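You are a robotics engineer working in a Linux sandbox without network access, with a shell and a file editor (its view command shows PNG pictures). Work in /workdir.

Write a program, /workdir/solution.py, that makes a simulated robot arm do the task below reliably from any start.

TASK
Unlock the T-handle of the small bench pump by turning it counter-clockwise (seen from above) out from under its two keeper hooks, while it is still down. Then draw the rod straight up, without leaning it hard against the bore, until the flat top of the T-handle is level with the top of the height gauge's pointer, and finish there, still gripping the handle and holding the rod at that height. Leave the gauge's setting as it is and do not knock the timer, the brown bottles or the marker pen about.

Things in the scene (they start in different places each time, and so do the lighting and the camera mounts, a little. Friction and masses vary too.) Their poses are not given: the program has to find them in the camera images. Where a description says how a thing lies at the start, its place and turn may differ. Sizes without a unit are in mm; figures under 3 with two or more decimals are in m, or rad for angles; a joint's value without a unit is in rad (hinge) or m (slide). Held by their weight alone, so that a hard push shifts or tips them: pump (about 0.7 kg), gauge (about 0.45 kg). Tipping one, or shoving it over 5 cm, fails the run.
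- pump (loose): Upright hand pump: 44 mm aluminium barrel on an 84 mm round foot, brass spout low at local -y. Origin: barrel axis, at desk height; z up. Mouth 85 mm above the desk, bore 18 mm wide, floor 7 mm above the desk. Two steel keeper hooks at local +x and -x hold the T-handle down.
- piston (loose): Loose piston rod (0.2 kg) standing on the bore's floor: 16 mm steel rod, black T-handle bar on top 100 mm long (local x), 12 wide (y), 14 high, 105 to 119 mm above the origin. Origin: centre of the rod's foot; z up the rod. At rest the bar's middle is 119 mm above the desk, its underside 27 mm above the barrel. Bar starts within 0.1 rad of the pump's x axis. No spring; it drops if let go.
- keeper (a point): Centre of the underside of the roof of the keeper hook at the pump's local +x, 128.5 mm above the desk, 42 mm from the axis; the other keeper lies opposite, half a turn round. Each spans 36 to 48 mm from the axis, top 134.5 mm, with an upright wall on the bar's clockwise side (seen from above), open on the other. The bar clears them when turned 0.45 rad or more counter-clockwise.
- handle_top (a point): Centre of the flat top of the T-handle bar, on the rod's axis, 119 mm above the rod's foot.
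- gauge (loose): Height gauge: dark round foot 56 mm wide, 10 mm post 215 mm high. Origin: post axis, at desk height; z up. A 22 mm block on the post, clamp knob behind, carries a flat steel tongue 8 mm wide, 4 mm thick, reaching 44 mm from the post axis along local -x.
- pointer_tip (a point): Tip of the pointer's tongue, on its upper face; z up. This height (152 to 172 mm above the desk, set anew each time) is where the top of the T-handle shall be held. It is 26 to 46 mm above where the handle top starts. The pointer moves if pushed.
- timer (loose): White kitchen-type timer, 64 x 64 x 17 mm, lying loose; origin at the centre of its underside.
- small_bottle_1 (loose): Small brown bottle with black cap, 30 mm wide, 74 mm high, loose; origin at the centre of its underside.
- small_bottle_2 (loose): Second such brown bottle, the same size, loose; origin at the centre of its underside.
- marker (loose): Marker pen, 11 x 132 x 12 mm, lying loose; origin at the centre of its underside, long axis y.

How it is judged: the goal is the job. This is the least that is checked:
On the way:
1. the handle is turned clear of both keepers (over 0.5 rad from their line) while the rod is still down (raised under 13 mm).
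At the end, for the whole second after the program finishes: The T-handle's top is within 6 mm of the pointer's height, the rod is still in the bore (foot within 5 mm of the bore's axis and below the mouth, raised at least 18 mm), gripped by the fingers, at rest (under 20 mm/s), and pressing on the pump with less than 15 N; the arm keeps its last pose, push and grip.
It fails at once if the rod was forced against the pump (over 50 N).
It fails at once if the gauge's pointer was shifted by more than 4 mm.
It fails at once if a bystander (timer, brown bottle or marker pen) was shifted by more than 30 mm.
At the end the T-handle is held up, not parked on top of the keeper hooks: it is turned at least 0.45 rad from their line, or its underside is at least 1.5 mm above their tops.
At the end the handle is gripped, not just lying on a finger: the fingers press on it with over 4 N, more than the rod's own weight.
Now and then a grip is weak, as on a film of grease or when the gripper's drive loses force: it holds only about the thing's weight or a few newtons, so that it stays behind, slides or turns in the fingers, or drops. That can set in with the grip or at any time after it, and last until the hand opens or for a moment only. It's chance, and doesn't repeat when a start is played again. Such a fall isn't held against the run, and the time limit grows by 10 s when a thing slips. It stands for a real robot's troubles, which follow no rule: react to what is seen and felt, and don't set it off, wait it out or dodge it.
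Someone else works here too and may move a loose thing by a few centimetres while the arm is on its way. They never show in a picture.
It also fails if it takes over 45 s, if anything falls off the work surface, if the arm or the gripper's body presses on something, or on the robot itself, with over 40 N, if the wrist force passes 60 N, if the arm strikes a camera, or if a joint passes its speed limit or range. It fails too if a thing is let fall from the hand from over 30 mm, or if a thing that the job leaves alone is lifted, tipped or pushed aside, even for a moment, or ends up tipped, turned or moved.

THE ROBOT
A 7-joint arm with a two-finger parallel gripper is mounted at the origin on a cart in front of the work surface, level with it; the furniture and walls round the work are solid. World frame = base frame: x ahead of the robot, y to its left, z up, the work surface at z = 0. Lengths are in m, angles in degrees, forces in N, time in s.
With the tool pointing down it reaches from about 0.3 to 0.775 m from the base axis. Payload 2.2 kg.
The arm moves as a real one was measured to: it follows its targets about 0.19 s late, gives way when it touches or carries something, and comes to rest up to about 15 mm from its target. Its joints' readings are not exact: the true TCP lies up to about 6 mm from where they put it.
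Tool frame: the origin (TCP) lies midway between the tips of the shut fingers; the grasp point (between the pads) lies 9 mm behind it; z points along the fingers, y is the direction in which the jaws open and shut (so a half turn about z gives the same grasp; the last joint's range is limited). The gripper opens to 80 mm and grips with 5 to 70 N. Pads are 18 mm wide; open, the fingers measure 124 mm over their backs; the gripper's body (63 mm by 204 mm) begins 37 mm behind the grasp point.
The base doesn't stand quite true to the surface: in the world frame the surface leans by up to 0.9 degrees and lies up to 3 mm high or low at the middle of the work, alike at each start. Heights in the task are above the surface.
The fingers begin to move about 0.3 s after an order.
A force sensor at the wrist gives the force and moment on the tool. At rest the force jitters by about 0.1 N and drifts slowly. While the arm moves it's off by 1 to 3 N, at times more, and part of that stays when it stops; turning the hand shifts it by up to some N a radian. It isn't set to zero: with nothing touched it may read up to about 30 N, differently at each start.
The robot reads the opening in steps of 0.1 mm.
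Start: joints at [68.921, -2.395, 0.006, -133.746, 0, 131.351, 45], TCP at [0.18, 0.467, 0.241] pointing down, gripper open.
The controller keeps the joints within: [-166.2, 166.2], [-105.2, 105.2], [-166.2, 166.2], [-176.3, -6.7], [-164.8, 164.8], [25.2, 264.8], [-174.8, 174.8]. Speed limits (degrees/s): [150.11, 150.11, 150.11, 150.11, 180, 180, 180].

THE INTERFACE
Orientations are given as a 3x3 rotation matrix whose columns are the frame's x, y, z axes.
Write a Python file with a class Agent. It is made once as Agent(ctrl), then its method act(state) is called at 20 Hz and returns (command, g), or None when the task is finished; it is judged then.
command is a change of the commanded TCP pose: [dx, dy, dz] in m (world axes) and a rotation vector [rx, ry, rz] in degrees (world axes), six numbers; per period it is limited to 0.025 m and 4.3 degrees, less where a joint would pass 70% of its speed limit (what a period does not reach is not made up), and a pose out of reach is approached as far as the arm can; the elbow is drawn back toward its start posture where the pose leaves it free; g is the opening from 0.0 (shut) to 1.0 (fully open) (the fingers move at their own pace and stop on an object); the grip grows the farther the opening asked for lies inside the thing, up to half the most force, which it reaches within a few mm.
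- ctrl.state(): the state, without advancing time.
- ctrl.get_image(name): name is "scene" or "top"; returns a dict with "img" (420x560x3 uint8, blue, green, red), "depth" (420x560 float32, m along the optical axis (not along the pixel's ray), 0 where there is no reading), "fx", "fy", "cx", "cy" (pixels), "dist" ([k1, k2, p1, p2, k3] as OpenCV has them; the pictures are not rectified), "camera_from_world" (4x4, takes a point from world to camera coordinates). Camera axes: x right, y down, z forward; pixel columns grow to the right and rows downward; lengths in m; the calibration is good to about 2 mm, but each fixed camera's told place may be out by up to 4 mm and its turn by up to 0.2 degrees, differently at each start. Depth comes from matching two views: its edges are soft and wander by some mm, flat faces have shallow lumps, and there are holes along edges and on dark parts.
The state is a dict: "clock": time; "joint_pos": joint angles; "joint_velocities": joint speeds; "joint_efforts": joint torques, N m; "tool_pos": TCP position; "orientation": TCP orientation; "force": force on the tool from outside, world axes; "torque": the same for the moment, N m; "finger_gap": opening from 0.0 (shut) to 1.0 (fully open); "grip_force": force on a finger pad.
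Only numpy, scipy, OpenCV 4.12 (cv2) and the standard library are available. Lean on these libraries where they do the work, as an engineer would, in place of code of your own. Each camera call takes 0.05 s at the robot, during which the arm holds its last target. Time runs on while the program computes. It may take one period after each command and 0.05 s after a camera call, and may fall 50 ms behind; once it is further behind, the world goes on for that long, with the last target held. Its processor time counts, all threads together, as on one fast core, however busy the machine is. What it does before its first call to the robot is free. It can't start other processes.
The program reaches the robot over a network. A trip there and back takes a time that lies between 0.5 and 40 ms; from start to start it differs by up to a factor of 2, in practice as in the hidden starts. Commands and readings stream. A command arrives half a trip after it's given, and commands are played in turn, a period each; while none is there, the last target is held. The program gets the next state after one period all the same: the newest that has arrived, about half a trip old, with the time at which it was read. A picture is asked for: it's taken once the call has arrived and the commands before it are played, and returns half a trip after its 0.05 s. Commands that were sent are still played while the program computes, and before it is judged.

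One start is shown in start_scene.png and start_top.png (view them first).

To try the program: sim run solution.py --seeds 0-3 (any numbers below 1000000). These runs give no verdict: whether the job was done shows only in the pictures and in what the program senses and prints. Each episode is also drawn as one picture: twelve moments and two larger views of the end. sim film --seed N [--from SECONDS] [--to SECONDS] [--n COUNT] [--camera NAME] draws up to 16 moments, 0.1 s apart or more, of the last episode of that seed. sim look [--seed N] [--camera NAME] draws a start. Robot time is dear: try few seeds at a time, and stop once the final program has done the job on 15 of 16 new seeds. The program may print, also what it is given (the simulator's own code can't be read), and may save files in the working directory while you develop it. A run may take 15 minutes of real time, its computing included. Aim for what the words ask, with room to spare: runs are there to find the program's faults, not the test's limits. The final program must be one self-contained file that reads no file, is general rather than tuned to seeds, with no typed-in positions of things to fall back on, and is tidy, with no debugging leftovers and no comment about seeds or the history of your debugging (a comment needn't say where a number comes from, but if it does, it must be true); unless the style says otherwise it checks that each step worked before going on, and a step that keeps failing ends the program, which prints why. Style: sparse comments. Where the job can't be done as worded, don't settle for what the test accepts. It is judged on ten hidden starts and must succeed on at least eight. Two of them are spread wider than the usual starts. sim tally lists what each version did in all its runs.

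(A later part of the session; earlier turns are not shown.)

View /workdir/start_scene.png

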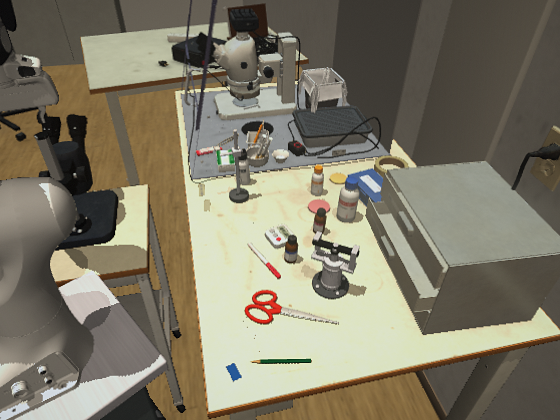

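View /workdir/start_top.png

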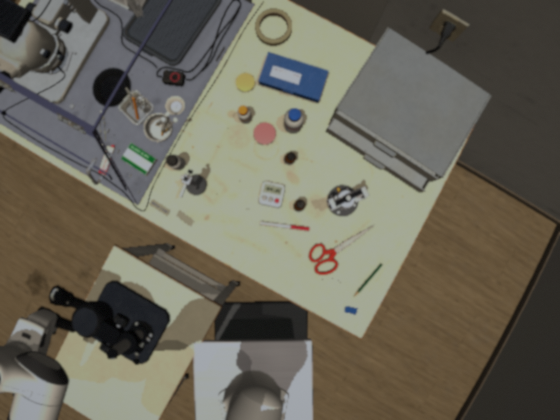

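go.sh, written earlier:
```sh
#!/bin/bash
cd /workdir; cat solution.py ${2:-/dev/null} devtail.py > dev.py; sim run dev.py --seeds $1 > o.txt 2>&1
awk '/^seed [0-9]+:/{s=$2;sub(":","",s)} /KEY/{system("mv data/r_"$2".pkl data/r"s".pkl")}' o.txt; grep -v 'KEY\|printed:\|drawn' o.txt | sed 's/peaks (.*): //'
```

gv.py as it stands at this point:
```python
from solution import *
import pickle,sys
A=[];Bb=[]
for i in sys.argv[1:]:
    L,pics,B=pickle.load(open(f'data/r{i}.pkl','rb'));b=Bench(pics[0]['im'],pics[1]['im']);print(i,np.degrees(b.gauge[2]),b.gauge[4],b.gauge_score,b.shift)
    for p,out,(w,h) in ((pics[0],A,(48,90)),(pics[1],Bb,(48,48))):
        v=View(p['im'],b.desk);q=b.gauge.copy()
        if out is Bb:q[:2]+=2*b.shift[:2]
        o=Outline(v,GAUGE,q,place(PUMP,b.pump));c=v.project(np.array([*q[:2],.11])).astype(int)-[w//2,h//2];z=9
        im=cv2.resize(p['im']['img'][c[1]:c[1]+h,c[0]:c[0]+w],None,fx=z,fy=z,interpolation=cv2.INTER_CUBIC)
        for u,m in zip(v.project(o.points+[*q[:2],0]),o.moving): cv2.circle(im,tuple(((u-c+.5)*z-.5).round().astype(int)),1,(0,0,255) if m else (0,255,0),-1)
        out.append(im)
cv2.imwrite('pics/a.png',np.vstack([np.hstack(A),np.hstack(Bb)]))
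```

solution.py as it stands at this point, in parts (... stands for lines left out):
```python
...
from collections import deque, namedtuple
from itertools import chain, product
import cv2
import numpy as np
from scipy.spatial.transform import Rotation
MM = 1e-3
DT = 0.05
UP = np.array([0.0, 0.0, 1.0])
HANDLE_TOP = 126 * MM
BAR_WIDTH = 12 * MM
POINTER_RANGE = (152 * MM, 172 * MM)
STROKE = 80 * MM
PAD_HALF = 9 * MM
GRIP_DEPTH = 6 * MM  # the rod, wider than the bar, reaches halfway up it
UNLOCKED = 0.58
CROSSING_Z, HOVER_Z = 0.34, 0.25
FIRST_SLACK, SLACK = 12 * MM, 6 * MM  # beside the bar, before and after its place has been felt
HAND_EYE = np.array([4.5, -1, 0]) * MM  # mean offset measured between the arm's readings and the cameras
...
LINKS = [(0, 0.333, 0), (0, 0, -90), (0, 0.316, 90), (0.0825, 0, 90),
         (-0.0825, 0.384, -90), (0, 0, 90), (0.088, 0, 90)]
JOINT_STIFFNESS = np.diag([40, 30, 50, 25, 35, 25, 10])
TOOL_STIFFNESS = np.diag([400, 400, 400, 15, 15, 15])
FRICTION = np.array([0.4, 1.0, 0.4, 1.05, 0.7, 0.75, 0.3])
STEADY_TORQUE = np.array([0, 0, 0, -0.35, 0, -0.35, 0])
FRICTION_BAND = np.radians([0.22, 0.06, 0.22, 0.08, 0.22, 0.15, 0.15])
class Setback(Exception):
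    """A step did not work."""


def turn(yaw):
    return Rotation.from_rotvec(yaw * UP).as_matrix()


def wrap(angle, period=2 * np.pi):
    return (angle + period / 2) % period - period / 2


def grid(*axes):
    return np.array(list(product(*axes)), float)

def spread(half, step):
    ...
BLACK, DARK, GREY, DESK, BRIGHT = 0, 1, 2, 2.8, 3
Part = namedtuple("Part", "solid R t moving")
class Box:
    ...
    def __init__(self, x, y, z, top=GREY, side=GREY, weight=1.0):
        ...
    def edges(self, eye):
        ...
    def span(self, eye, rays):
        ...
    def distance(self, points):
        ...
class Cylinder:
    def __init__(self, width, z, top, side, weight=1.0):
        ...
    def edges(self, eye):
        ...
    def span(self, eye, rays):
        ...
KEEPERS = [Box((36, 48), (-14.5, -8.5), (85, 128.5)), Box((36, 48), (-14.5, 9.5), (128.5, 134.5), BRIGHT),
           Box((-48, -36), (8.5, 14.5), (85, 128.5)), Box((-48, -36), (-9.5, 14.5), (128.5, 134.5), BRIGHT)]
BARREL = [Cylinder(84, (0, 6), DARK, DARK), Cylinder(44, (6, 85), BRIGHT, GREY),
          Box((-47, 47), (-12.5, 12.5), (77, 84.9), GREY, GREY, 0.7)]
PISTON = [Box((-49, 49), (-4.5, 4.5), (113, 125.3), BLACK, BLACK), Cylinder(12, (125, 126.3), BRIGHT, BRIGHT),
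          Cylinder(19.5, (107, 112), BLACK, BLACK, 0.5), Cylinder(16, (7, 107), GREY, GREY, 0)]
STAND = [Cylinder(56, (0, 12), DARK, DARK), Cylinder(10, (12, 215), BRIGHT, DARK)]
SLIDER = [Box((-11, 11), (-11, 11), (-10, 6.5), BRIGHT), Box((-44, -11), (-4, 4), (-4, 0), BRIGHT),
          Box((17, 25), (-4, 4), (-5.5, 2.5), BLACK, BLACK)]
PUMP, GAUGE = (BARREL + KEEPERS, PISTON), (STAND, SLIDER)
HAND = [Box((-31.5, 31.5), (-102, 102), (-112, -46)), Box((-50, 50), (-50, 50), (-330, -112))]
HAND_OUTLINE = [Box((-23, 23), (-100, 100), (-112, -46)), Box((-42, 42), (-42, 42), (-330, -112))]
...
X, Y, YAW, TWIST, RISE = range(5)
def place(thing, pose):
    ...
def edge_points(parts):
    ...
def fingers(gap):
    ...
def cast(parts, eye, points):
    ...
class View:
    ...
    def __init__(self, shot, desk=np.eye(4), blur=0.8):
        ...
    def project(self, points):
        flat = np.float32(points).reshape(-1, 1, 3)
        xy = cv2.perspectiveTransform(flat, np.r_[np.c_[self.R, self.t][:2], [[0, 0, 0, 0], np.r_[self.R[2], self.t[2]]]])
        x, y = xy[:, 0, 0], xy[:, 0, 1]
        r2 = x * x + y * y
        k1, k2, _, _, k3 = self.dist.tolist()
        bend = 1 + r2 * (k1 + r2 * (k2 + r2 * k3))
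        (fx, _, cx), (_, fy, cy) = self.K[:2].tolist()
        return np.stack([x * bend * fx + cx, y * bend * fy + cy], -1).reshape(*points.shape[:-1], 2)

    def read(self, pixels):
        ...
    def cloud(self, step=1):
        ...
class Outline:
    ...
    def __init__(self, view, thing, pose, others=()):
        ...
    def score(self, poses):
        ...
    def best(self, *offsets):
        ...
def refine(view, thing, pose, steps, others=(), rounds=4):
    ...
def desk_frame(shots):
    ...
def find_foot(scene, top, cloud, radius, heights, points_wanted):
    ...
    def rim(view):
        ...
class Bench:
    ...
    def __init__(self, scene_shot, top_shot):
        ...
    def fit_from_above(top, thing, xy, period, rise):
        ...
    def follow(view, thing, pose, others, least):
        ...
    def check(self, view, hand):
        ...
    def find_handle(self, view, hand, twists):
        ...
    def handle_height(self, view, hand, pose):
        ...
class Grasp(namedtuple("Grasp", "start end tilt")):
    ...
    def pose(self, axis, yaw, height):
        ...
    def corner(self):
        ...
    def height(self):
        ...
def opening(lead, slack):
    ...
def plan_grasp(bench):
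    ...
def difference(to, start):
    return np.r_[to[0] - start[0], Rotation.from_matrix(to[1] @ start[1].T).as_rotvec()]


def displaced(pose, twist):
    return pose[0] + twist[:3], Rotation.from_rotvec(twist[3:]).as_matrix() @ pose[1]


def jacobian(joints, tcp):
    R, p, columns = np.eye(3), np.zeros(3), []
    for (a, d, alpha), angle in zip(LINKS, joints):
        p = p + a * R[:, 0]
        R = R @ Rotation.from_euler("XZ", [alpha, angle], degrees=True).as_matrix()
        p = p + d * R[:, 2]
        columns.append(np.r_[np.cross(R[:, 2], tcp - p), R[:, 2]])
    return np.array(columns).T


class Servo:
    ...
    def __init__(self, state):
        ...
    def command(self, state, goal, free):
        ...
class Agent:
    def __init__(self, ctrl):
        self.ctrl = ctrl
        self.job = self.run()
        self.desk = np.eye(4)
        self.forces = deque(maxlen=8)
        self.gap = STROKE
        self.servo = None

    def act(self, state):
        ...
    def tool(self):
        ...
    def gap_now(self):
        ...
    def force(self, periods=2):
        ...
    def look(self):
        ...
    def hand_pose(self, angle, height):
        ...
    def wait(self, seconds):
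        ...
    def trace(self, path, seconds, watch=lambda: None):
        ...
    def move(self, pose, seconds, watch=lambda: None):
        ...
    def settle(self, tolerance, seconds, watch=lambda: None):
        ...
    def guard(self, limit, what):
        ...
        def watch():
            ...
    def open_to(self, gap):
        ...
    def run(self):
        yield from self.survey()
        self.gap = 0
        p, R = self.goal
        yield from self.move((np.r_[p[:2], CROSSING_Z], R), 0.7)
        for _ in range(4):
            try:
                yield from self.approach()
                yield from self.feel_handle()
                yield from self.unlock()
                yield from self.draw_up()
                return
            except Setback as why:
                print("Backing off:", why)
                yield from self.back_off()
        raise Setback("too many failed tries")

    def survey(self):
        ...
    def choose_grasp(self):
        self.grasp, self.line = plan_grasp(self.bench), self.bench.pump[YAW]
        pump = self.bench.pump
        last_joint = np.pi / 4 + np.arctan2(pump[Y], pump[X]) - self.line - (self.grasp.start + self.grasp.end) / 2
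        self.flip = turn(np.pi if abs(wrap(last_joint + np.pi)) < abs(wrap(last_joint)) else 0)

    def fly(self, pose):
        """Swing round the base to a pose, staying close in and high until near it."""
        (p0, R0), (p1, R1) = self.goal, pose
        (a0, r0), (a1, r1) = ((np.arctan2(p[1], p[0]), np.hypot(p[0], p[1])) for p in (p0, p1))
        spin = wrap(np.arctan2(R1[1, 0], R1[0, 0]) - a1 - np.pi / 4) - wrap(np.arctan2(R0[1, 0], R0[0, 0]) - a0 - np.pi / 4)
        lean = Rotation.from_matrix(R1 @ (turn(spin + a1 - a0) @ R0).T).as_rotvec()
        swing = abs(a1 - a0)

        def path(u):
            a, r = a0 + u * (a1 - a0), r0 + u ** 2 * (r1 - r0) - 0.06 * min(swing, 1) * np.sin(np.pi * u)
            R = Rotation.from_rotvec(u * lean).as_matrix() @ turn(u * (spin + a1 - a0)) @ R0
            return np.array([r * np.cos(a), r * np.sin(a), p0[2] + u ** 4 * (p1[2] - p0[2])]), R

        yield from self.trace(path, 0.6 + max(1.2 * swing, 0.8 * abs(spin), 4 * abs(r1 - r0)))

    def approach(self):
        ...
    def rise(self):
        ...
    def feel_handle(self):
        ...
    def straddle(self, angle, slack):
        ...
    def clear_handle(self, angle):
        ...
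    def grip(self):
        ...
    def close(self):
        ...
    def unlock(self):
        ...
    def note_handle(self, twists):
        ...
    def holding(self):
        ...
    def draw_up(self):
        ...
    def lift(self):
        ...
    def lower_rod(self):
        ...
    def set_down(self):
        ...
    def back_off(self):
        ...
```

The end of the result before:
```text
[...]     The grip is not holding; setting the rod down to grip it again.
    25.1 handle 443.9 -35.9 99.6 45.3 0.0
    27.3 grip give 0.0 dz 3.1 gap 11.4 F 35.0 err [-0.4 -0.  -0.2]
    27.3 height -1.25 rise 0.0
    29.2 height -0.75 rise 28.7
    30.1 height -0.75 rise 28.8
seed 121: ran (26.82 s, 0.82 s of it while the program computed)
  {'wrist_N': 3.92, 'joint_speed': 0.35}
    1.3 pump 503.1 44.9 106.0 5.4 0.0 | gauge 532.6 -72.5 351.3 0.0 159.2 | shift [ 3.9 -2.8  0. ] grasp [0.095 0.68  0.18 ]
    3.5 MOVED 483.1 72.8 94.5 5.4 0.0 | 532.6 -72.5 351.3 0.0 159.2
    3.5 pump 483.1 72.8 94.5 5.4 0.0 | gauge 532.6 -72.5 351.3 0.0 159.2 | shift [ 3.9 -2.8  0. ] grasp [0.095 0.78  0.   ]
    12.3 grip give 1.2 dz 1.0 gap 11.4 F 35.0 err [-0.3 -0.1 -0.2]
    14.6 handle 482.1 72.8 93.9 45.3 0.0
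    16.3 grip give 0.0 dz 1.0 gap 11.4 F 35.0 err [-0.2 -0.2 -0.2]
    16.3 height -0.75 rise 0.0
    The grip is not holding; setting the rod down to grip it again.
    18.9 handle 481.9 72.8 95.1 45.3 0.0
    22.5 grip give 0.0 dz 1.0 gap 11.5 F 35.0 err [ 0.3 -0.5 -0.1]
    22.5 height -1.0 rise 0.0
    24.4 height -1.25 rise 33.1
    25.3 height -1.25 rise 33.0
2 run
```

```bash
cd /workdir; python3 - <<'E'
s=open('solution.py').read()
def rep(a,b):
    global s
    assert s.count(a)==1,a
    s=s.replace(a,b)
rep("""        flat = np.float32(points).reshape(-1, 1, 3)
        xy = cv2.perspectiveTransform(flat, np.r_[np.c_[self.R, self.t][:2], [[0, 0, 0, 0], np.r_[self.R[2], self.t[2]]]])
        x, y = xy[:, 0, 0], xy[:, 0, 1]
""","""        x, y = cv2.perspectiveTransform(np.float32(points).reshape(-1, 1, 3), np.c_[self.R, self.t])[:, 0].T
""")
rep("""        spin = wrap(np.arctan2(R1[1, 0], R1[0, 0]) - a1 - np.pi / 4) - wrap(np.arctan2(R0[1, 0], R0[0, 0]) - a0 - np.pi / 4)
""","""        spin = last_joint(p0, np.arctan2(R0[1, 0], R0[0, 0])) - last_joint(p1, np.arctan2(R1[1, 0], R1[0, 0]))
""")
rep("""        pump = self.bench.pump
        last_joint = np.pi / 4 + np.arctan2(pump[Y], pump[X]) - self.line - (self.grasp.start + self.grasp.end) / 2
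        self.flip = turn(np.pi if abs(wrap(last_joint + np.pi)) < abs(wrap(last_joint)) else 0)
""","""        yaw = self.line + (self.grasp.start + self.grasp.end) / 2
        self.flip = turn(min((0, np.pi), key=lambda flip: abs(last_joint(self.bench.pump, yaw + flip))))
""")
rep("""def jacobian(""",'''def last_joint(p, yaw):
    """About where the last joint stands with the hand pointing down at a place and yaw."""
    return wrap(np.pi / 4 + np.arctan2(p[1], p[0]) - yaw)


def jacobian(''')
rep("""def wrap(angle, period=2 * np.pi):
    return (angle + period / 2) % period - period / 2""","""def wrap(angle):
    return (angle + np.pi) % (2 * np.pi) - np.pi""")
rep("""                yield from self.draw_up()
                return
""","""                yield from self.draw_up()
                print(f"Holding the handle's top at the pointer's height, {self.bench.pointer / MM:.0f} mm.")
                return
""")
rep("""        self.servo = None
""","""        self.servo = self.state = self.goal = self.bench = self.grasp = self.line = self.flip = None
""")
open('solution.py','w').write(s)
E
awk 'length>120' solution.py; sed -n '/^class Agent/,$p' solution.py; OMP_NUM_THREADS=1 python3 off.py a | head -4
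```

```text
class Agent:
    def __init__(self, ctrl):
        self.ctrl = ctrl
        self.job = self.run()
        self.desk = np.eye(4)
        self.forces = deque(maxlen=8)
        self.gap = STROKE
        self.servo = self.state = self.goal = self.bench = self.grasp = self.line = self.flip = None

    def act(self, state):
        self.state = state
        self.forces.append(state["force"])
        self.servo = self.servo or Servo(state)
        try:
            next(self.job)
        except StopIteration:
            return None
        except Setback as why:
            print("Giving up:", why)
            return None
        R, t = self.desk[:3, :3], self.desk[:3, 3]
        anchored = state["grip_force"] > 2 and self.goal[0][2] < HANDLE_TOP + 10 * MM
        return self.servo.command(state, (R @ self.goal[0] + t, R @ self.goal[1]), not anchored), self.gap / STROKE

    @property
    def tool(self):
        R, t = self.desk[:3, :3], self.desk[:3, 3]
        return (self.state["tool_pos"] - t) @ R, R.T @ self.state["orientation"]

    @property
    def gap_now(self):
        return self.state["finger_gap"] * STROKE

    def force(self, periods=2):
        return np.mean(list(self.forces)[-periods:], 0)

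    def look(self):
        """A scene picture, and the parts of the hand that hide things in it."""
        p, R = self.tool
        hand = [Part(box, R, p - self.bench.shift, 0) for box in HAND_OUTLINE + fingers(self.gap_now)]
        return View(self.ctrl.get_image("scene"), self.desk), hand

    def hand_pose(self, angle, height):
        """Hand at an angle from the keepers' line and a height above the desk."""
        p, R = self.grasp.pose(self.bench.pump, self.line + angle, height)
        return p + self.bench.shift, R @ self.flip

    def wait(self, seconds):
        for _ in range(round(seconds / DT)):
            yield

    def trace(self, path, seconds, watch=lambda: None):
        """Run along path(0..1) with a soft start and stop."""
        n = max(1, round(seconds / DT))
        for u in np.arange(1, n + 1) / n:
            self.goal = path(u * u * (3 - 2 * u))
            yield
            watch()

    def move(self, pose, seconds, watch=lambda: None):
        start, change = self.goal, difference(pose, self.goal)
        yield from self.trace(lambda u: displaced(start, u * change), seconds, watch)

    def settle(self, tolerance, seconds, watch=lambda: None):
        for _ in range(round(seconds / DT)):
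            error = difference(self.goal, self.tool)
            if np.linalg.norm(error[:3]) < tolerance and np.linalg.norm(error[3:]) < 15 * tolerance:
                return
            yield
            watch()

    def guard(self, limit, what):
        rest = self.force(4)

        def watch():
            if np.linalg.norm(self.force() - rest) > limit:
                self.goal = self.tool
                raise Setback(f"unexpected force while {what}")
        return watch

    def open_to(self, gap):
        self.gap = gap
        for _ in range(round(1.5 / DT)):
            if self.gap_now > gap - 2 * MM:
                return
            yield
        raise Setback("the fingers do not open")

    def run(self):
        yield from self.survey()
        self.gap = 0
        p, R = self.goal
        yield from self.move((np.r_[p[:2], CROSSING_Z], R), 0.7)
        for _ in range(4):
            try:
                yield from self.approach()
                yield from self.feel_handle()
                yield from self.unlock()
                yield from self.draw_up()
                print(f"Holding the handle's top at the pointer's height, {self.bench.pointer / MM:.0f} mm.")
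                return
            except Setback as why:
                print("Backing off:", why)
                yield from self.back_off()
        raise Setback("too many failed tries")

    def survey(self):
        for tries_left in (2, 1, 0):
            try:
                self.bench = Bench(self.ctrl.get_image("scene"), self.ctrl.get_image("top"))
                break
            except Setback:
                if not tries_left:
                    raise
        self.desk = self.bench.desk
        self.goal = self.tool
        yield

    def choose_grasp(self):
        self.grasp, self.line = plan_grasp(self.bench), self.bench.pump[YAW]
        yaw = self.line + (self.grasp.start + self.grasp.end) / 2
        self.flip = turn(min((0, np.pi), key=lambda flip: abs(last_joint(self.bench.pump, yaw + flip))))

    def fly(self, pose):
        """Swing round the base to a pose, staying close in and high until near it."""
        (p0, R0), (p1, R1) = self.goal, pose
        (a0, r0), (a1, r1) = ((np.arctan2(p[1], p[0]), np.hypot(p[0], p[1])) for p in (p0, p1))
        spin = last_joint(p0, np.arctan2(R0[1, 0], R0[0, 0])) - last_joint(p1, np.arctan2(R1[1, 0], R1[0, 0]))
        lean = Rotation.from_matrix(R1 @ (turn(spin + a1 - a0) @ R0).T).as_rotvec()
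        swing = abs(a1 - a0)

        def path(u):
            a, r = a0 + u * (a1 - a0), r0 + u ** 2 * (r1 - r0) - 0.06 * min(swing, 1) * np.sin(np.pi * u)
            R = Rotation.from_rotvec(u * lean).as_matrix() @ turn(u * (spin + a1 - a0)) @ R0
            return np.array([r * np.cos(a), r * np.sin(a), p0[2] + u ** 4 * (p1[2] - p0[2])]), R

        yield from self.trace(path, 0.6 + max(1.2 * swing, 0.8 * abs(spin), 4 * abs(r1 - r0)))

    def approach(self):
        """Bring the shut fingers to just above the handle, looking again on the way."""
        for _ in range(4):
            self.choose_grasp()
            yield from self.fly(self.hand_pose(self.grasp.start, HOVER_Z))
            yield from self.settle(5 * MM, 0.6)
            if self.bench.check(*self.look()):
                continue
            watch = self.guard(7, "coming down")
            yield from self.move(self.hand_pose(self.grasp.start, HANDLE_TOP + 20 * MM), 1.3, watch)
            yield from self.settle(2 * MM, 0.6, watch)
            if not self.bench.check(*self.look()):
                return
            yield from self.rise()
        raise Setback("the things keep moving")

    def rise(self):
        p, R = self.goal
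        yield from self.move((np.r_[p[:2], HOVER_Z], R), 0.9)
        yield from self.settle(10 * MM, 0.4)

    def feel_handle(self):
        """Touch the handle's top, which ties the arm's height to the desk's."""
        expected = HANDLE_TOP + self.grasp.corner
        yield from self.wait(0.2)
        rest = self.force(4)
        while (self.force() - rest)[2] < 1.8:
            if self.goal[0][2] < expected - 18 * MM:
                raise Setback("the handle is not under the fingers")
            self.goal = self.goal[0] - 0.7 * MM * UP, self.goal[1]
            yield
        self.bench.shift[2] = self.tool[0][2] - expected
        yield from self.clear_handle(self.grasp.start)
        if abs(self.bench.shift[2]) > 15 * MM:
            self.bench.shift[2] = 0
            raise Setback("touched something other than the handle")
        if self.bench.check(*self.look()):
            raise Setback("the pump or the gauge has been moved")

    def straddle(self, angle, slack):
        """Bring the open fingers down on both sides of the bar, opening wider if one lands on it."""
        for extra in (0, 6 * MM, 12 * MM):
            yield from self.open_to(opening(angle - self.bench.pump[TWIST], slack + extra))
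            watch = self.guard(3.5, "reaching round the handle")
            pose = self.hand_pose(angle, self.grasp.height)
            try:
                yield from self.move(pose, 0.2 + 25 * np.linalg.norm(pose[0] - self.goal[0]), watch)
                yield from self.settle(MM, 0.9, watch)
                yield from self.wait(0.2)
                if self.tool[0][2] < pose[0][2] + 1.5 * MM:
                    return
            except Setback as why:
                print("Trying again:", why)
            yield from self.clear_handle(angle)
        raise Setback("the fingers do not get round the handle")

    def clear_handle(self, angle):
        self.goal = self.hand_pose(angle, HANDLE_TOP + self.grasp.corner + 4 * MM)
        for _ in range(round(1 / DT)):
            yield
            if self.tool[0][2] > self.goal[0][2] - 3 * MM:
                break

    def grip(self):
        """Take the bar by its flat sides, moving up a little if the pads meet the rod's end."""
        for _ in range(3):
            yield from self.close()
            if abs(self.gap_now - BAR_WIDTH) < 1.3 * MM:
                return
            if not BAR_WIDTH < self.gap_now < 17 * MM:
                break
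            yield from self.open_to(opening(0, SLACK))
            self.bench.shift[2] += MM
            yield from self.move((self.goal[0] + MM * UP, self.goal[1]), 0.1)
            yield from self.wait(0.5)
        raise Setback("the bar is not between the pads")

    def close(self):
        """Close slowly, giving way to the finger that touches first, so that the pump is not pushed."""
        rest, across = self.force(5), self.goal[1][:, 1]
        for _ in range(round(6 / DT)):
            if self.gap_now < BAR_WIDTH + 1.5 * MM or self.state["grip_force"] > 4:
                break
            felt = (self.force() - rest) @ across
            if abs(felt) > 0.7:
                give = np.clip(0.11 * (self.gap_now - BAR_WIDTH), 0.4 * MM, 1.5 * MM) * np.sign(felt) * across
                self.goal = self.goal[0] + give, self.goal[1]
                self.bench.shift += give
                self.gap = max(self.gap - 0.2 * MM, 0)
            else:
                self.gap = max(self.gap - 0.7 * MM, 0)
            yield
        self.gap = 0
        for _ in range(round(0.8 / DT)):
            yield
            if self.state["grip_force"] > 25:
                break
        yield from self.wait(0.25)

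    def unlock(self):
        """Turn the handle clear of the keepers, then let go of it to see where it stands."""
        angle, end = self.grasp.start, self.grasp.end
        yield from self.straddle(angle, FIRST_SLACK)
        if self.bench.pump[TWIST] > end - 0.05:
            return
        yield from self.grip()
        watch = self.guard(15, "turning the handle")
        yield from self.trace(lambda u: self.hand_pose(angle + u * (end - angle), self.grasp.height),
                              0.3 + 1.8 * (end - angle), watch)
        yield from self.settle(1.5 * MM, 0.6, watch)
        yield from self.open_to(opening(0, SLACK))
        self.note_handle(np.arange(end, -0.15, -0.25))

    def note_handle(self, twists):
        """Look at the handle, which should be down and clear of the keepers."""
        before = self.bench.pump
        self.bench.find_handle(*self.look(), twists)
        self.bench.shift[:2] -= self.bench.pump[:2] - before[:2]
        if self.bench.pump[TWIST] < UNLOCKED:
            raise Setback("the handle is not clear of the keepers")

    def holding(self):
        return self.state["grip_force"] > 15 and abs(self.gap_now - BAR_WIDTH) < 1.3 * MM

    def draw_up(self):
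        for _ in range(4):
            yield from self.wait(0.2)
            yield from self.grip()
            if self.holding() and (yield from self.lift()):
                return
            print("The grip is not holding; setting the rod down to grip it again.")
            yield from self.set_down()
        raise Setback("the handle keeps slipping")

    def lift(self):
        """Raise the gripped handle to the pointer's height; True if it is felt and seen to stay there."""
        bench, seated = self.bench, self.tool[0]
        bias = bench.handle_height(*self.look(), bench.pump)
        watch = self.guard(9, "drawing the rod up")
        target = np.r_[self.goal[0][:2], seated[2] + bench.pointer - HANDLE_TOP]
        for _ in chain(self.move((target, self.goal[1]), 1.6, watch), self.settle(MM, 1.0, watch)):
            yield
            if self.gap_now < BAR_WIDTH / 2:
                return False
        for pause in (0.1, 0.9):
            yield from self.wait(pause)
            if not self.holding():
                return False
            moved = self.tool[0] - seated
            slip = bias - bench.handle_height(*self.look(), bench.pump + np.r_[moved[:2], 0, 0, moved[2]])
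            if slip > 2 * MM:
                return False
        yield
        return self.holding() and abs(self.tool[0][2] - target[2]) < 2 * MM

    def lower_rod(self):
        """Come down until the rod stands on the bore's floor or is no longer in the fingers."""
        floor = self.grasp.height + self.bench.shift[2]
        rest, (p, R) = self.force(4), self.goal
        z = self.tool[0][2]
        for _ in range(round(2.2 / DT)):
            if self.tool[0][2] < floor + MM or self.gap_now < BAR_WIDTH / 2 or (self.force() - rest)[2] > 3.5:
                break
            z -= np.clip(0.3 * (z - floor), 0, 2 * MM)
            self.goal = np.r_[p[:2], z], R
            yield
        self.goal = np.r_[p[:2], self.tool[0][2]], R

    def set_down(self):
        yield from self.lower_rod()
        yield from self.open_to(opening(0, SLACK))
        self.note_handle(self.bench.pump[TWIST] + spread(0.5, 0.25))
        angle = self.bench.pump[YAW] + self.bench.pump[TWIST] - self.line
        if abs(angle - self.grasp.end) > 0.25:
            raise Setback("the handle has swung round")
        yield from self.straddle(self.grasp.end, SLACK)

    def back_off(self):
        if abs(self.gap_now - BAR_WIDTH) < 5 * MM:
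            yield from self.lower_rod()
            yield from self.open_to(opening(0, SLACK))
        yield from self.rise()
        self.gap = 0
        view, hand = self.look()
        self.bench.check(view, hand)
        self.bench.find_handle(view, hand, np.arange(0, 1.6, 0.25))
0 [55.5  6.6] [ 6.5 -0.6  0. ] gy 15 h 153.8 0.44 [0.115 0.78  0.   ] 0.84
1 [120.2   0.9] [1.2 0.1 0. ] gy -5 h 168.1 0.44 [0.015 0.78  0.   ] 0.64
2 [60.5  3.4] [ 8.7 -0.7  0. ] gy -32 h 164.9 0.48 [0.06 0.78 0.  ] 0.70
3 [94.1  3.2] [ 5.2 -2.4  0. ] gy -23 h 163.1 0.52 [0.055 0.78  0.   ] 0.65
```

```bash
cd /workdir; sed -i 's/np.r_\[p\[:2\], HOVER_Z\]/np.r_[p[:2], max(p[2], HOVER_Z)]/' solution.py; md5sum solution.py; ./go.sh 2000-2007 | grep -v 'grip give 0.0.*F 3[45]'
```

```text
c95055a95124c8c52ac750edaa120d80  solution.py
seed 2000: ran (21.22 s, 0.46 s of it while the program computed)
  {'wrist_N': 5.04, 'joint_speed': 0.4}
    1.2 pump 531.4 -178.6 89.1 1.1 0.0 | gauge 636.1 70.4 355.8 0.0 166.2 | shift [2.7 0.7 0. ] grasp [0.02 0.78 0.  ]
    11.7 grip give -1.7 dz 3.4 gap 11.5 F 35.0 err [0.1 0.2 0.2]
    14.4 handle 532.6 -178.9 88.6 46.4 0.0
    16.2 height 0.75 rise 0.0
    18.8 height 0.25 rise 40.1
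    19.7 height 0.5 rise 40.1
    Holding the handle's top at the pointer's height, 166 mm.
seed 2001: ran (20.72 s, 0.72 s of it while the program computed)
  {'wrist_N': 4.27, 'joint_speed': 0.24}
    1.3 pump 546.4 -96.9 120.2 0.0 0.0 | gauge 595.0 60.4 20.3 0.0 162.1 | shift [ 2.8 -0.8  0. ] grasp [0.   0.78 0.  ]
    11.7 grip give 2.2 dz 4.9 gap 11.5 F 35.0 err [0.1 0.3 0.2]
    14.5 handle 548.4 -95.9 120.2 45.8 0.0
    16.3 grip give 0.4 dz 4.9 gap 11.5 F 35.0 err [0.8 1.5 0.3]
    16.3 height 1.0 rise 0.0
    18.3 height 1.25 rise 36.2
    19.2 height 1.25 rise 36.0
    Holding the handle's top at the pointer's height, 162 mm.
seed 2002: ran (20.51 s, 0.74 s of it while the program computed)
  {'wrist_N': 3.07, 'joint_speed': 0.34}
    1.4 pump 566.5 -271.6 65.2 -0.9 0.0 | gauge 509.9 78.6 -21.2 0.0 159.4 | shift [5.5 0.5 0. ] grasp [0.58 0.78 0.36]
    14.3 handle 566.8 -271.4 65.8 43.5 0.0
    16.1 height 1.0 rise 0.0
    18.1 height 1.0 rise 32.8
    19.0 height 1.5 rise 32.8
    Holding the handle's top at the pointer's height, 159 mm.
seed 2003: ran (21.56 s, 0.84 s of it while the program computed)
  {'wrist_N': 2.95, 'joint_speed': 0.28}
    1.4 pump 623.1 -154.9 123.8 -0.3 0.0 | gauge 504.8 43.4 -18.9 0.0 156.0 | shift [ 3.6 -0.7  0. ] grasp [-0.005  0.78   0.   ]
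    15.4 handle 623.4 -154.9 127.2 43.5 0.0
    17.2 height 0.5 rise 0.0
    19.1 height 1.0 rise 30.1
    20.1 height 0.75 rise 30.2
    Holding the handle's top at the pointer's height, 156 mm.
seed 2004: ran (20.27 s, 0.74 s of it while the program computed)
  {'wrist_N': 3.03, 'joint_speed': 0.25}
    1.4 pump 485.8 -205.7 100.3 1.7 0.0 | gauge 508.5 66.4 362.4 0.0 155.9 | shift [3.6 1.9 0. ] grasp [0.03 0.78 0.  ]
    11.8 grip give 0.4 dz 5.3 gap 11.5 F 35.0 err [0.5 0.3 0.1]
    14.2 handle 486.0 -205.7 99.7 47.0 0.0
    15.9 height 0.75 rise 0.0
    17.8 height 1.0 rise 29.8
    18.8 height 1.0 rise 29.4
    Holding the handle's top at the pointer's height, 156 mm.
seed 2005: ran (20.37 s, 0.58 s of it while the program computed)
  {'wrist_N': 7.34, 'joint_speed': 0.38}
    1.2 pump 464.0 54.5 115.5 4.3 0.0 | gauge 598.0 -257.9 12.5 0.0 164.8 | shift [6.8 0.6 0. ] grasp [0.075 0.78  0.   ]
    14.1 handle 464.0 54.5 114.9 46.4 0.0
    15.8 height -0.75 rise 0.0
    17.9 height -1.25 rise 38.5
    18.9 height -1.25 rise 38.2
    Holding the handle's top at the pointer's height, 165 mm.
seed 2006: ran (23.56 s, 0.82 s of it while the program computed)
  {'wrist_N': 3.87, 'joint_speed': 0.4}
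    1.3 pump 631.5 42.6 78.5 6.3 0.0 | gauge 608.4 -146.2 -6.6 0.0 170.0 | shift [8.1 0.7 0. ] grasp [0.11 0.78 0.  ]
    11.8 grip give -0.8 dz 3.7 gap 11.5 F 35.0 err [ 0.1 -0.1  0. ]
    13.9 handle 631.8 43.4 79.1 44.7 0.0
    15.7 grip give 0.0 dz 3.7 gap 11.7 F 13.1 err [0.1 0.5 0.2]
    The grip is not holding; setting the rod down to grip it again.
    16.2 handle 631.8 43.4 79.7 44.7 0.0
    18.4 height -0.25 rise 0.0
    21.1 height -1.0 rise 43.0
    22.1 height -0.5 rise 43.3
    Holding the handle's top at the pointer's height, 170 mm.
seed 2007: ran (21.38 s, 0.37 s of it while the program computed)
  {'wrist_N': 2.97, 'joint_speed': 0.25}
    1.2 pump 516.6 -216.4 100.8 5.4 0.0 | gauge 499.4 -12.2 -28.4 0.0 168.9 | shift [8.  0.9 0. ] grasp [0.095 0.78  0.   ]
    14.4 handle 517.4 -216.1 101.3 45.8 0.0
    16.2 height -0.25 rise 0.0
    18.9 height 0.0 rise 41.9
    19.9 height -0.5 rise 42.4
    Holding the handle's top at the pointer's height, 169 mm.
8 run
```

```bash
cd /workdir; ./go.sh 2008-2015 | grep -v 'grip give 0.0.*F 3[45]'
cat > fin.py <<'E'
from solution import *
import pickle
A=[]
for i in range(2000,2016):
    L,pics,B=pickle.load(open(f'data/r{i}.pkl','rb'));D=B['desk'];p=pics[-1];v=View(p['im'],D);q=B['pump'].copy();q[4]=B['pointer']-HANDLE_TOP
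    g=B['gauge'];b=Bench(pics[0]['im'],pics[1]['im']);st=p['st']
    hand=[Part(x,D[:3,:3].T@st['orientation'],(st['tool_pos']-D[:3,3])@D[:3,:3]-B['shift'],0) for x in HAND_OUTLINE+fingers(.012)]
    o=Outline(v,PUMP,q,hand);c=v.project(np.array([*q[:2],.10])).astype(int)-[32,42];z=4
    im=cv2.resize(p['im']['img'][c[1]:c[1]+84,c[0]:c[0]+64],None,fx=z,fy=z,interpolation=cv2.INTER_CUBIC);im=(255*(im/255.)**.7).astype(np.uint8)
    for u,m in zip(v.project(o.points+[*q[:2],0]),o.moving):
        if m: cv2.circle(im,tuple(((u-c+.5)*z-.5).round().astype(int)),1,(0,0,255),-1)
    v0=View(pics[0]['im'],D);o=Outline(v0,GAUGE,b.gauge);c=v0.project(np.array([*b.gauge[:2],.17])).astype(int)-[24,30];z=6
    i2=cv2.resize(pics[0]['im']['img'][c[1]:c[1]+56,c[0]:c[0]+40],None,fx=z,fy=z,interpolation=cv2.INTER_CUBIC)
    for u,m in zip(v0.project(o.points+[*b.gauge[:2],0]),o.moving):
        if m: cv2.circle(i2,tuple(((u-c+.5)*z-.5).round().astype(int)),1,(0,0,255),-1)
    cv2.putText(im,str(i),(5,20),0,.6,(255,0,0),2);A.append(np.hstack([im,i2]))
    k=next(k for k,l in enumerate(L) if 'lift' in l[0]);j=max(n for n in range(k) if L[n][1]['finger_gap']>.28)
    F=np.mean([l[1]['force'] for l in L[-5:]],0)-np.mean([l[1]['force'] for l in L[j-4:j]],0)
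    print(i,'end force',F.round(1),'grip',round(st['grip_force']),'pump moved %.1f'%(np.linalg.norm((B['pump']-b.pump)[:2])*1e3),'twist %.2f'%B['pump'][3],'gauge same',np.allclose(g,b.gauge))
cv2.imwrite('pics/a.png',np.vstack([np.hstack(A[k:k+4]) for k in range(0,16,4)]))
E
python3 fin.py
```

View /workdir/pics/a.png

```text
seed 2008: ran (20.63 s, 0.62 s of it while the program computed)
  {'wrist_N': 3.07, 'joint_speed': 0.31}
    1.3 pump 578.6 -151.5 56.2 0.6 0.0 | gauge 503.3 -0.2 30.5 0.0 169.3 | shift [ 2.1 -2.6  0. ] grasp [0.01 0.78 0.  ]
    13.8 handle 578.6 -151.7 56.7 45.3 0.0
    15.6 height 0.25 rise 0.0
    18.2 height 0.5 rise 42.6
    19.1 height 0.5 rise 42.8
    Holding the handle's top at the pointer's height, 169 mm.
seed 2009: ran (22.59 s, 0.72 s of it while the program computed)
  {'wrist_N': 7.18, 'joint_speed': 0.32}
    1.3 pump 503.5 111.9 83.9 2.9 0.0 | gauge 516.0 -232.1 345.2 0.0 169.0 | shift [4.8 3.2 0. ] grasp [0.05 0.78 0.  ]
    10.8 grip give 1.7 dz 6.0 gap 11.4 F 35.0 err [ 0.  -0.2 -0.3]
    13.0 handle 503.0 111.9 83.9 45.3 0.0
    14.8 grip give 0.0 dz 6.0 gap 11.8 F 8.8 err [-0.2  0.1 -0.3]
    The grip is not holding; setting the rod down to grip it again.
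    15.3 handle 502.8 111.9 84.4 44.7 0.0
    17.6 height -1.0 rise 0.0
    20.1 height -0.75 rise 42.4
    21.1 height -0.75 rise 42.4
    Holding the handle's top at the pointer's height, 169 mm.
seed 2010: ran (21.02 s, 0.66 s of it while the program computed)
  {'wrist_N': 3.19, 'joint_speed': 0.29}
    1.3 pump 532.0 47.6 70.2 1.4 0.0 | gauge 476.3 -91.4 25.1 0.0 168.9 | shift [3.2 2.2 0. ] grasp [0.025 0.78  0.   ]
    11.9 grip give 1.2 dz 0.4 gap 11.3 F 35.0 err [-1.8 -0.1 -1.3]
    14.7 handle 532.3 48.1 71.4 43.0 0.0
    16.4 height -1.0 rise 0.0
    18.6 height -1.5 rise 42.6
    19.5 height -1.75 rise 42.9
    Holding the handle's top at the pointer's height, 169 mm.
seed 2011: ran (20.26 s, 0.54 s of it while the program computed)
  {'wrist_N': 4.31, 'joint_speed': 0.31}
    1.3 pump 493.0 -136.4 72.0 5.4 0.0 | gauge 647.8 110.5 28.7 0.0 156.0 | shift [ 1.9 -3.4  0. ] grasp [0.095 0.78  0.   ]
    14.1 handle 495.0 -136.6 72.5 44.1 0.0
    15.9 height 1.5 rise 0.0
    17.8 height 1.75 rise 30.3
    18.8 height 1.5 rise 29.8
    Holding the handle's top at the pointer's height, 156 mm.
seed 2012: ran (20.13 s, 0.42 s of it while the program computed)
  {'wrist_N': 3.28, 'joint_speed': 0.28}
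    1.2 pump 498.1 -10.1 73.7 2.9 0.0 | gauge 527.1 -239.1 -5.6 0.0 154.1 | shift [ 3.1 -1.3  0. ] grasp [0.05 0.78 0.  ]
    11.7 grip give 0.4 dz -2.5 gap 11.4 F 35.0 err [-0.3  0.2 -0.3]
    13.9 handle 497.1 -9.1 73.7 44.1 0.0
    15.7 height -1.5 rise 0.0
    17.7 height -2.0 rise 28.0
    18.6 height -2.0 rise 27.7
    Holding the handle's top at the pointer's height, 154 mm.
seed 2013: ran (19.72 s, 0.55 s of it while the program computed)
  {'wrist_N': 5.31, 'joint_speed': 0.24}
    1.3 pump 519.3 -64.0 119.7 1.1 0.0 | gauge 483.3 74.4 31.1 0.0 163.4 | shift [ 3.3 -4.5  0. ] grasp [0.02 0.78 0.  ]
    11.3 grip give 0.0 dz 6.9 gap 11.6 F 23.7 err [0.6 0.9 0.4]
    13.6 handle 520.0 -63.7 119.7 45.8 0.0
    15.3 height 0.5 rise 0.0
    17.3 height 1.0 rise 37.5
    18.2 height 1.0 rise 37.8
    Holding the handle's top at the pointer's height, 163 mm.
seed 2014: ran (23.8 s, 0.7 s of it while the program computed)
  {'wrist_N': 3.9, 'joint_speed': 0.42}
    1.3 pump 605.5 63.6 91.0 -0.3 0.0 | gauge 536.6 -77.7 17.3 0.0 154.2 | shift [ 4.1 -1.9  0. ] grasp [-0.005  0.78   0.   ]
    12.1 grip give 0.4 dz 1.8 gap 11.4 F 35.0 err [-0.9  0.  -0.2]
    14.9 handle 603.0 63.6 92.2 41.8 0.0
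    16.7 grip give 0.0 dz 1.8 gap 11.8 F 6.3 err [-0.8 -0.5 -0.5]
    The grip is not holding; setting the rod down to grip it again.
    17.2 handle 602.5 63.4 91.0 44.7 0.0
    19.4 height -1.25 rise 0.0
    21.4 height -1.25 rise 27.4
    22.3 height -1.25 rise 27.6
    Holding the handle's top at the pointer's height, 154 mm.
seed 2015: ran (20.13 s, 0.64 s of it while the program computed)
  {'wrist_N': 2.86, 'joint_speed': 0.26}
    1.3 pump 585.0 -83.4 121.5 -2.0 0.0 | gauge 512.3 157.3 24.4 0.0 159.0 | shift [7.3 0.6 0. ] grasp [-0.035  0.78   0.   ]
    14.1 handle 585.3 -82.9 120.9 45.8 0.0
    15.8 height -1.0 rise 0.0
    17.7 height -0.75 rise 32.7
    18.6 height -0.75 rise 32.9
    Holding the handle's top at the pointer's height, 159 mm.
8 run
2000 end force [-1.  -1.2 -2.3] grip 35 pump moved 1.3 twist 0.81 gauge same True
2001 end force [-0.1 -1.1 -1.5] grip 35 pump moved 2.2 twist 0.80 gauge same True
2002 end force [ 0.4 -0.7 -2.4] grip 35 pump moved 0.4 twist 0.76 gauge same True
2003 end force [-0.2 -0.3 -1.3] grip 35 pump moved 0.2 twist 0.76 gauge same True
2004 end force [ 0.3 -0.3 -2.4] grip 35 pump moved 0.3 twist 0.82 gauge same True
2005 end force [ 0.2 -0.2 -2.6] grip 35 pump moved 0.0 twist 0.81 gauge same True
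2006 end force [ 0.  -0.  -2.4] grip 35 pump moved 0.8 twist 0.78 gauge same True
2007 end force [-0.6 -1.2 -2.4] grip 35 pump moved 0.8 twist 0.80 gauge same True
2008 end force [-0.8 -0.3 -2.9] grip 35 pump moved 0.3 twist 0.79 gauge same True
2009 end force [ 0.3 -0.2 -2.7] grip 35 pump moved 0.8 twist 0.78 gauge same True
2010 end force [ 0.4 -0.2 -1.5] grip 35 pump moved 0.6 twist 0.75 gauge same True
2011 end force [-0.2 -0.4 -2. ] grip 35 pump moved 2.0 twist 0.77 gauge same True
2012 end force [ 0.4  0.3 -1.4] grip 35 pump moved 1.4 twist 0.77 gauge same True
2013 end force [-0.7 -0.4 -1.6] grip 35 pump moved 0.8 twist 0.80 gauge same True
2014 end force [ 0.5  0.2 -2.4] grip 35 pump moved 3.0 twist 0.78 gauge same True
2015 end force [-0.2  0.1 -2.2] grip 35 pump moved 0.6 twist 0.80 gauge same True
```

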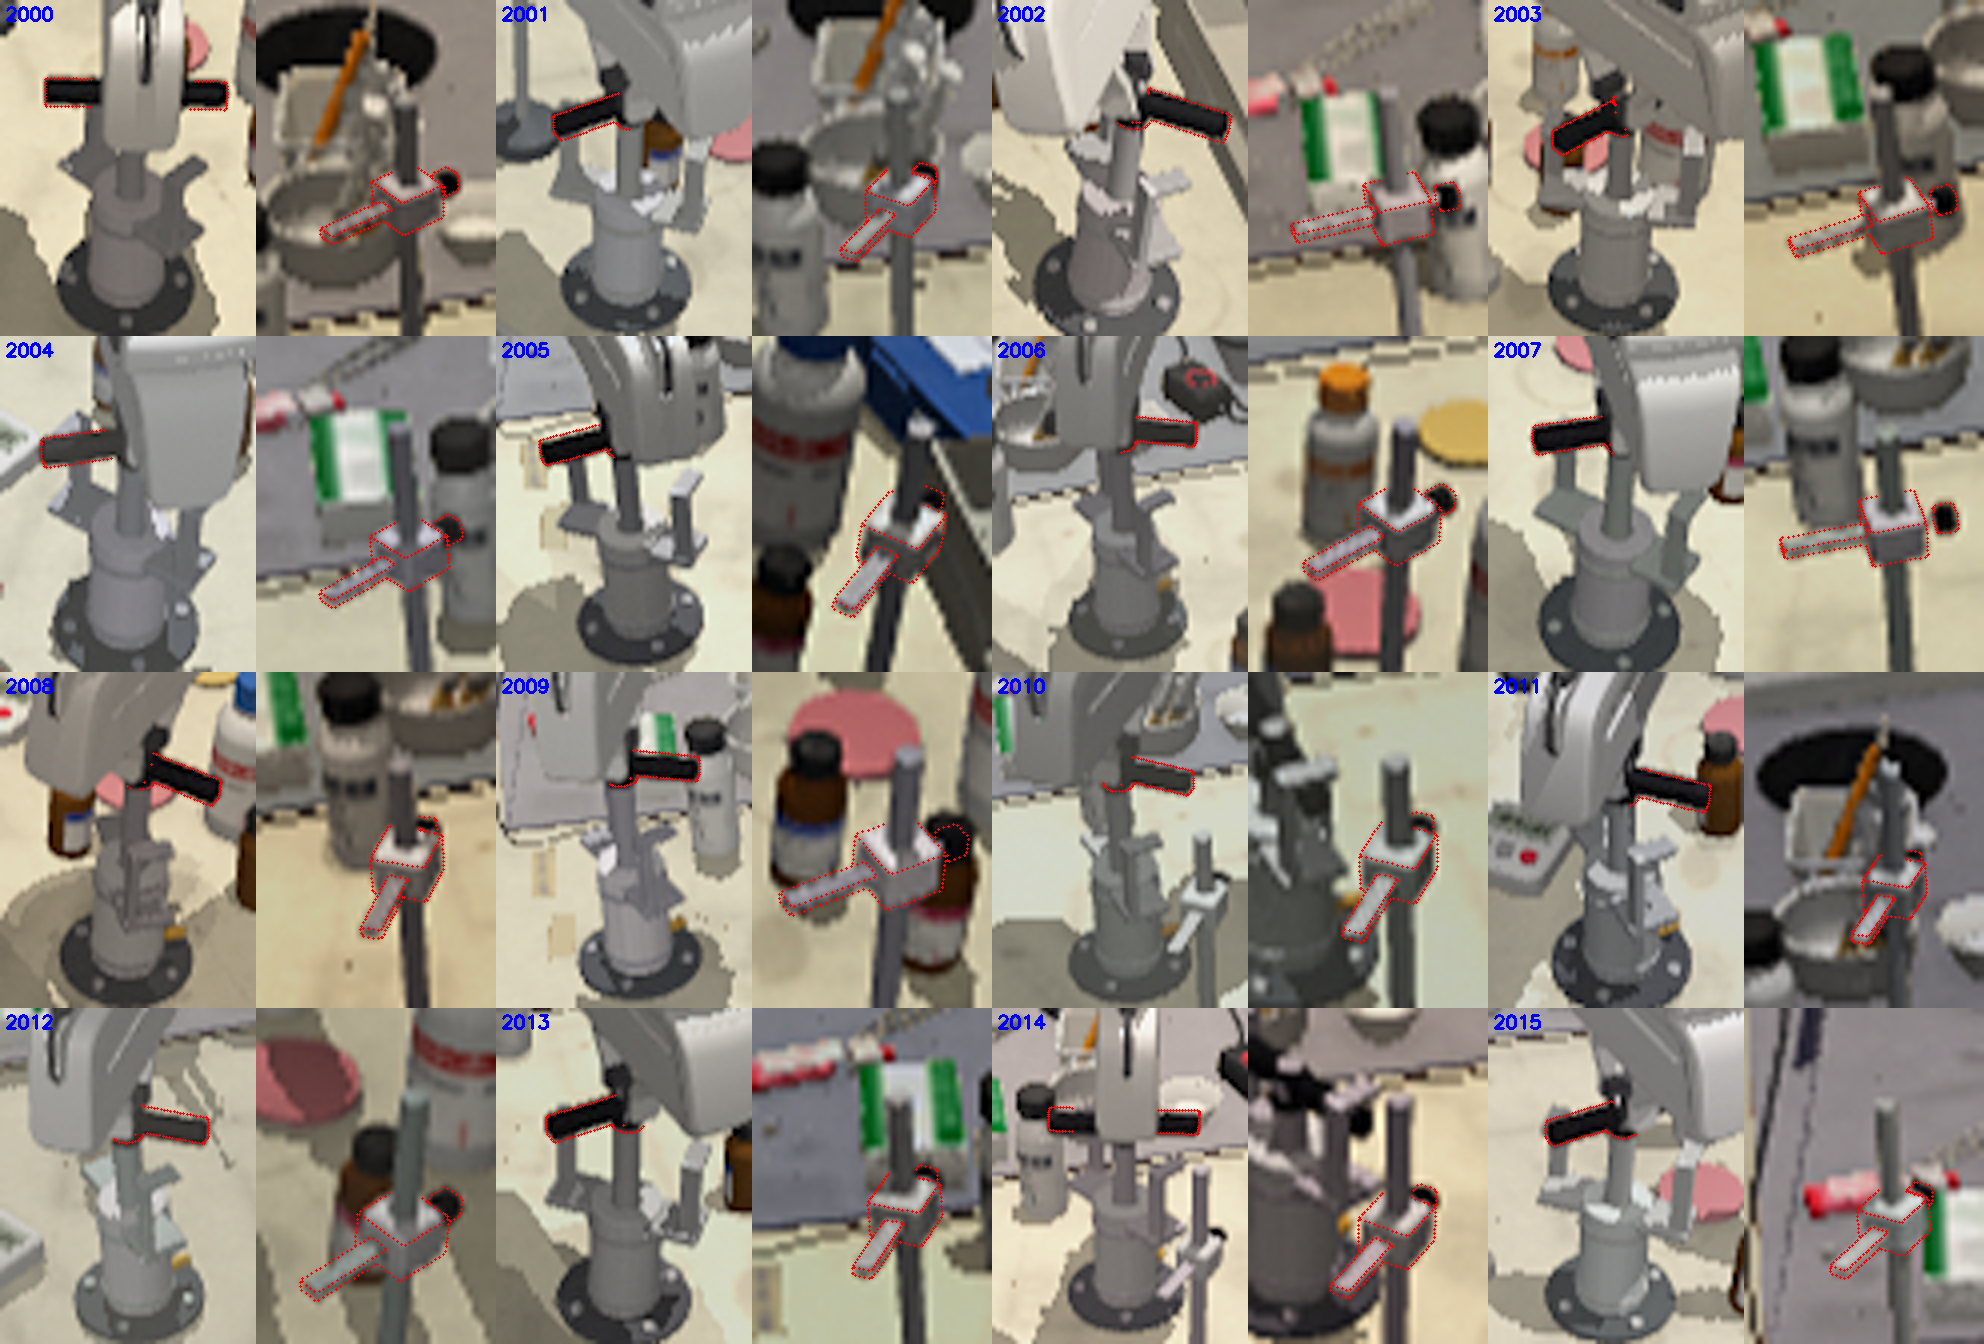

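```bash
cd /workdir; sim run solution.py --seeds 2016; cp pics/film*_2016.png pics/b.png; md5sum solution.py; sim tally | tail -12; grep -n '#' solution.py
```

View /workdir/pics/b.png

```text
seed 2016: ran (26.89 s, 0.73 s of it while the program computed)
  peaks (forces smoothed over 0.04 s; joint_speed as a share of its limit): {'wrist_N': 4.13, 'joint_speed': 0.44}
  printed:
    The grip is not holding; setting the rod down to grip it again.
    Holding the handle's top at the pointer's height, 157 mm.
seed 2016 drawn, picture: /workdir/pics/film_81_2016.png
1 run
c95055a95124c8c52ac750edaa120d80  solution.py
version 1, cap.py: 8 runs, on seeds 0-7; peak wrist force 0 N, highest fall 0 mm, largest shift of a thing to be left alone 0 mm
version 2, cap.py: 24 runs, on seeds 8-31; peak wrist force 0 N, highest fall 0 mm, largest shift of a thing to be left alone 0 mm
version 3, exp.py: 2 runs, on seeds 3,5; peak wrist force 32 N, highest fall 0 mm, largest shift of a thing to be left alone 0 mm
version 4, dev.py: 2 runs, on seeds 3,5; peak wrist force 6 N, highest fall 0 mm, largest shift of a thing to be left alone 0 mm
version 5, dev.py: 4 runs, on seeds 5-7,24; peak wrist force 7 N, highest fall 0 mm, largest shift of a thing to be left alone 0 mm
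version 6, dev.py: 8 runs, on seeds 100-107; peak wrist force 8 N, highest fall 0 mm, largest shift of a thing to be left alone 0 mm
version 7, dev.py: 12 runs, on seeds 108-119; peak wrist force 11 N, highest fall 0 mm, largest shift of a thing to be left alone 0 mm
version 8, dev.py: 2 runs, on seeds 117-118; peak wrist force 3 N, highest fall 0 mm, largest shift of a thing to be left alone 0 mm
version 9, dev.py: 2 runs, on seeds 120-121; peak wrist force 4 N, highest fall 12 mm, largest shift of a thing to be left alone 0 mm
version 10, dev.py: 16 runs, on seeds 2000-2015; peak wrist force 7 N, highest fall 0 mm, largest shift of a thing to be left alone 0 mm
version 11, solution.py as it stands: 1 runs, on seeds 2016; peak wrist force 4 N, highest fall 0 mm, largest shift of a thing to be left alone 0 mm
18:GRIP_DEPTH = 6 * MM  # the rod, wider than the bar, reaches halfway up it
21:FIRST_SLACK, SLACK = 12 * MM, 6 * MM  # beside the bar, before and after its place has been felt
22:HAND_EYE = np.array([4.5, -1, 0]) * MM  # mean offset measured between the arm's readings and the cameras
24:# Arm: link geometry (a, d, alpha), joint and tool stiffness, joint friction.
54:# ---------------------------------------------------------------- shapes
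122:# A thing's pose: place and yaw, then the twist and rise of its moving part.
159:# ---------------------------------------------------------------- vision
370:# ---------------------------------------------------------------- planning
425:# ---------------------------------------------------------------- arm
475:# ---------------------------------------------------------------- the job
```

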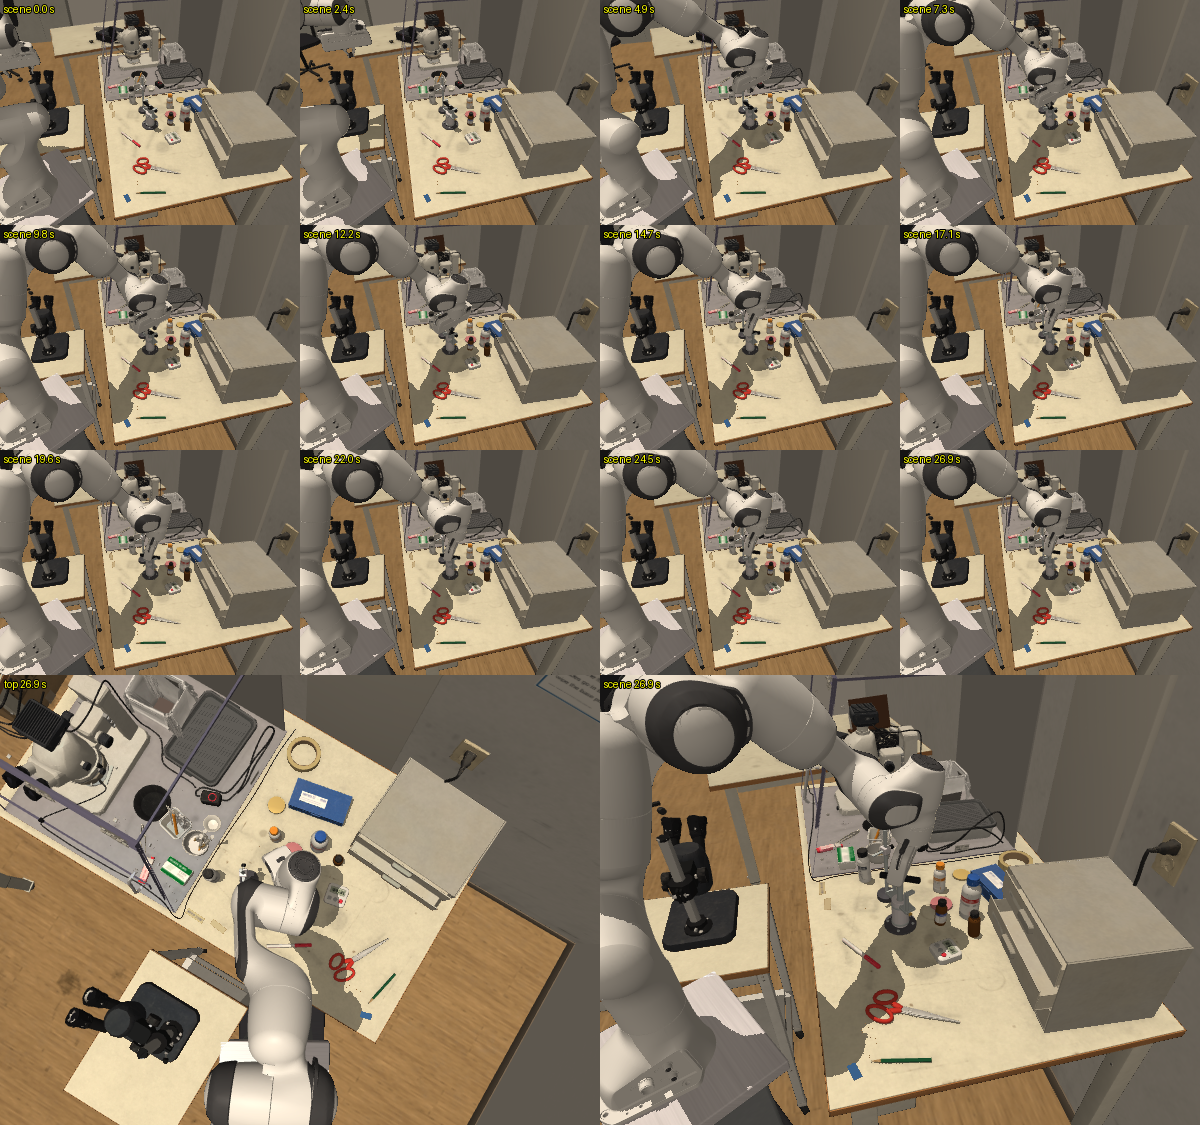

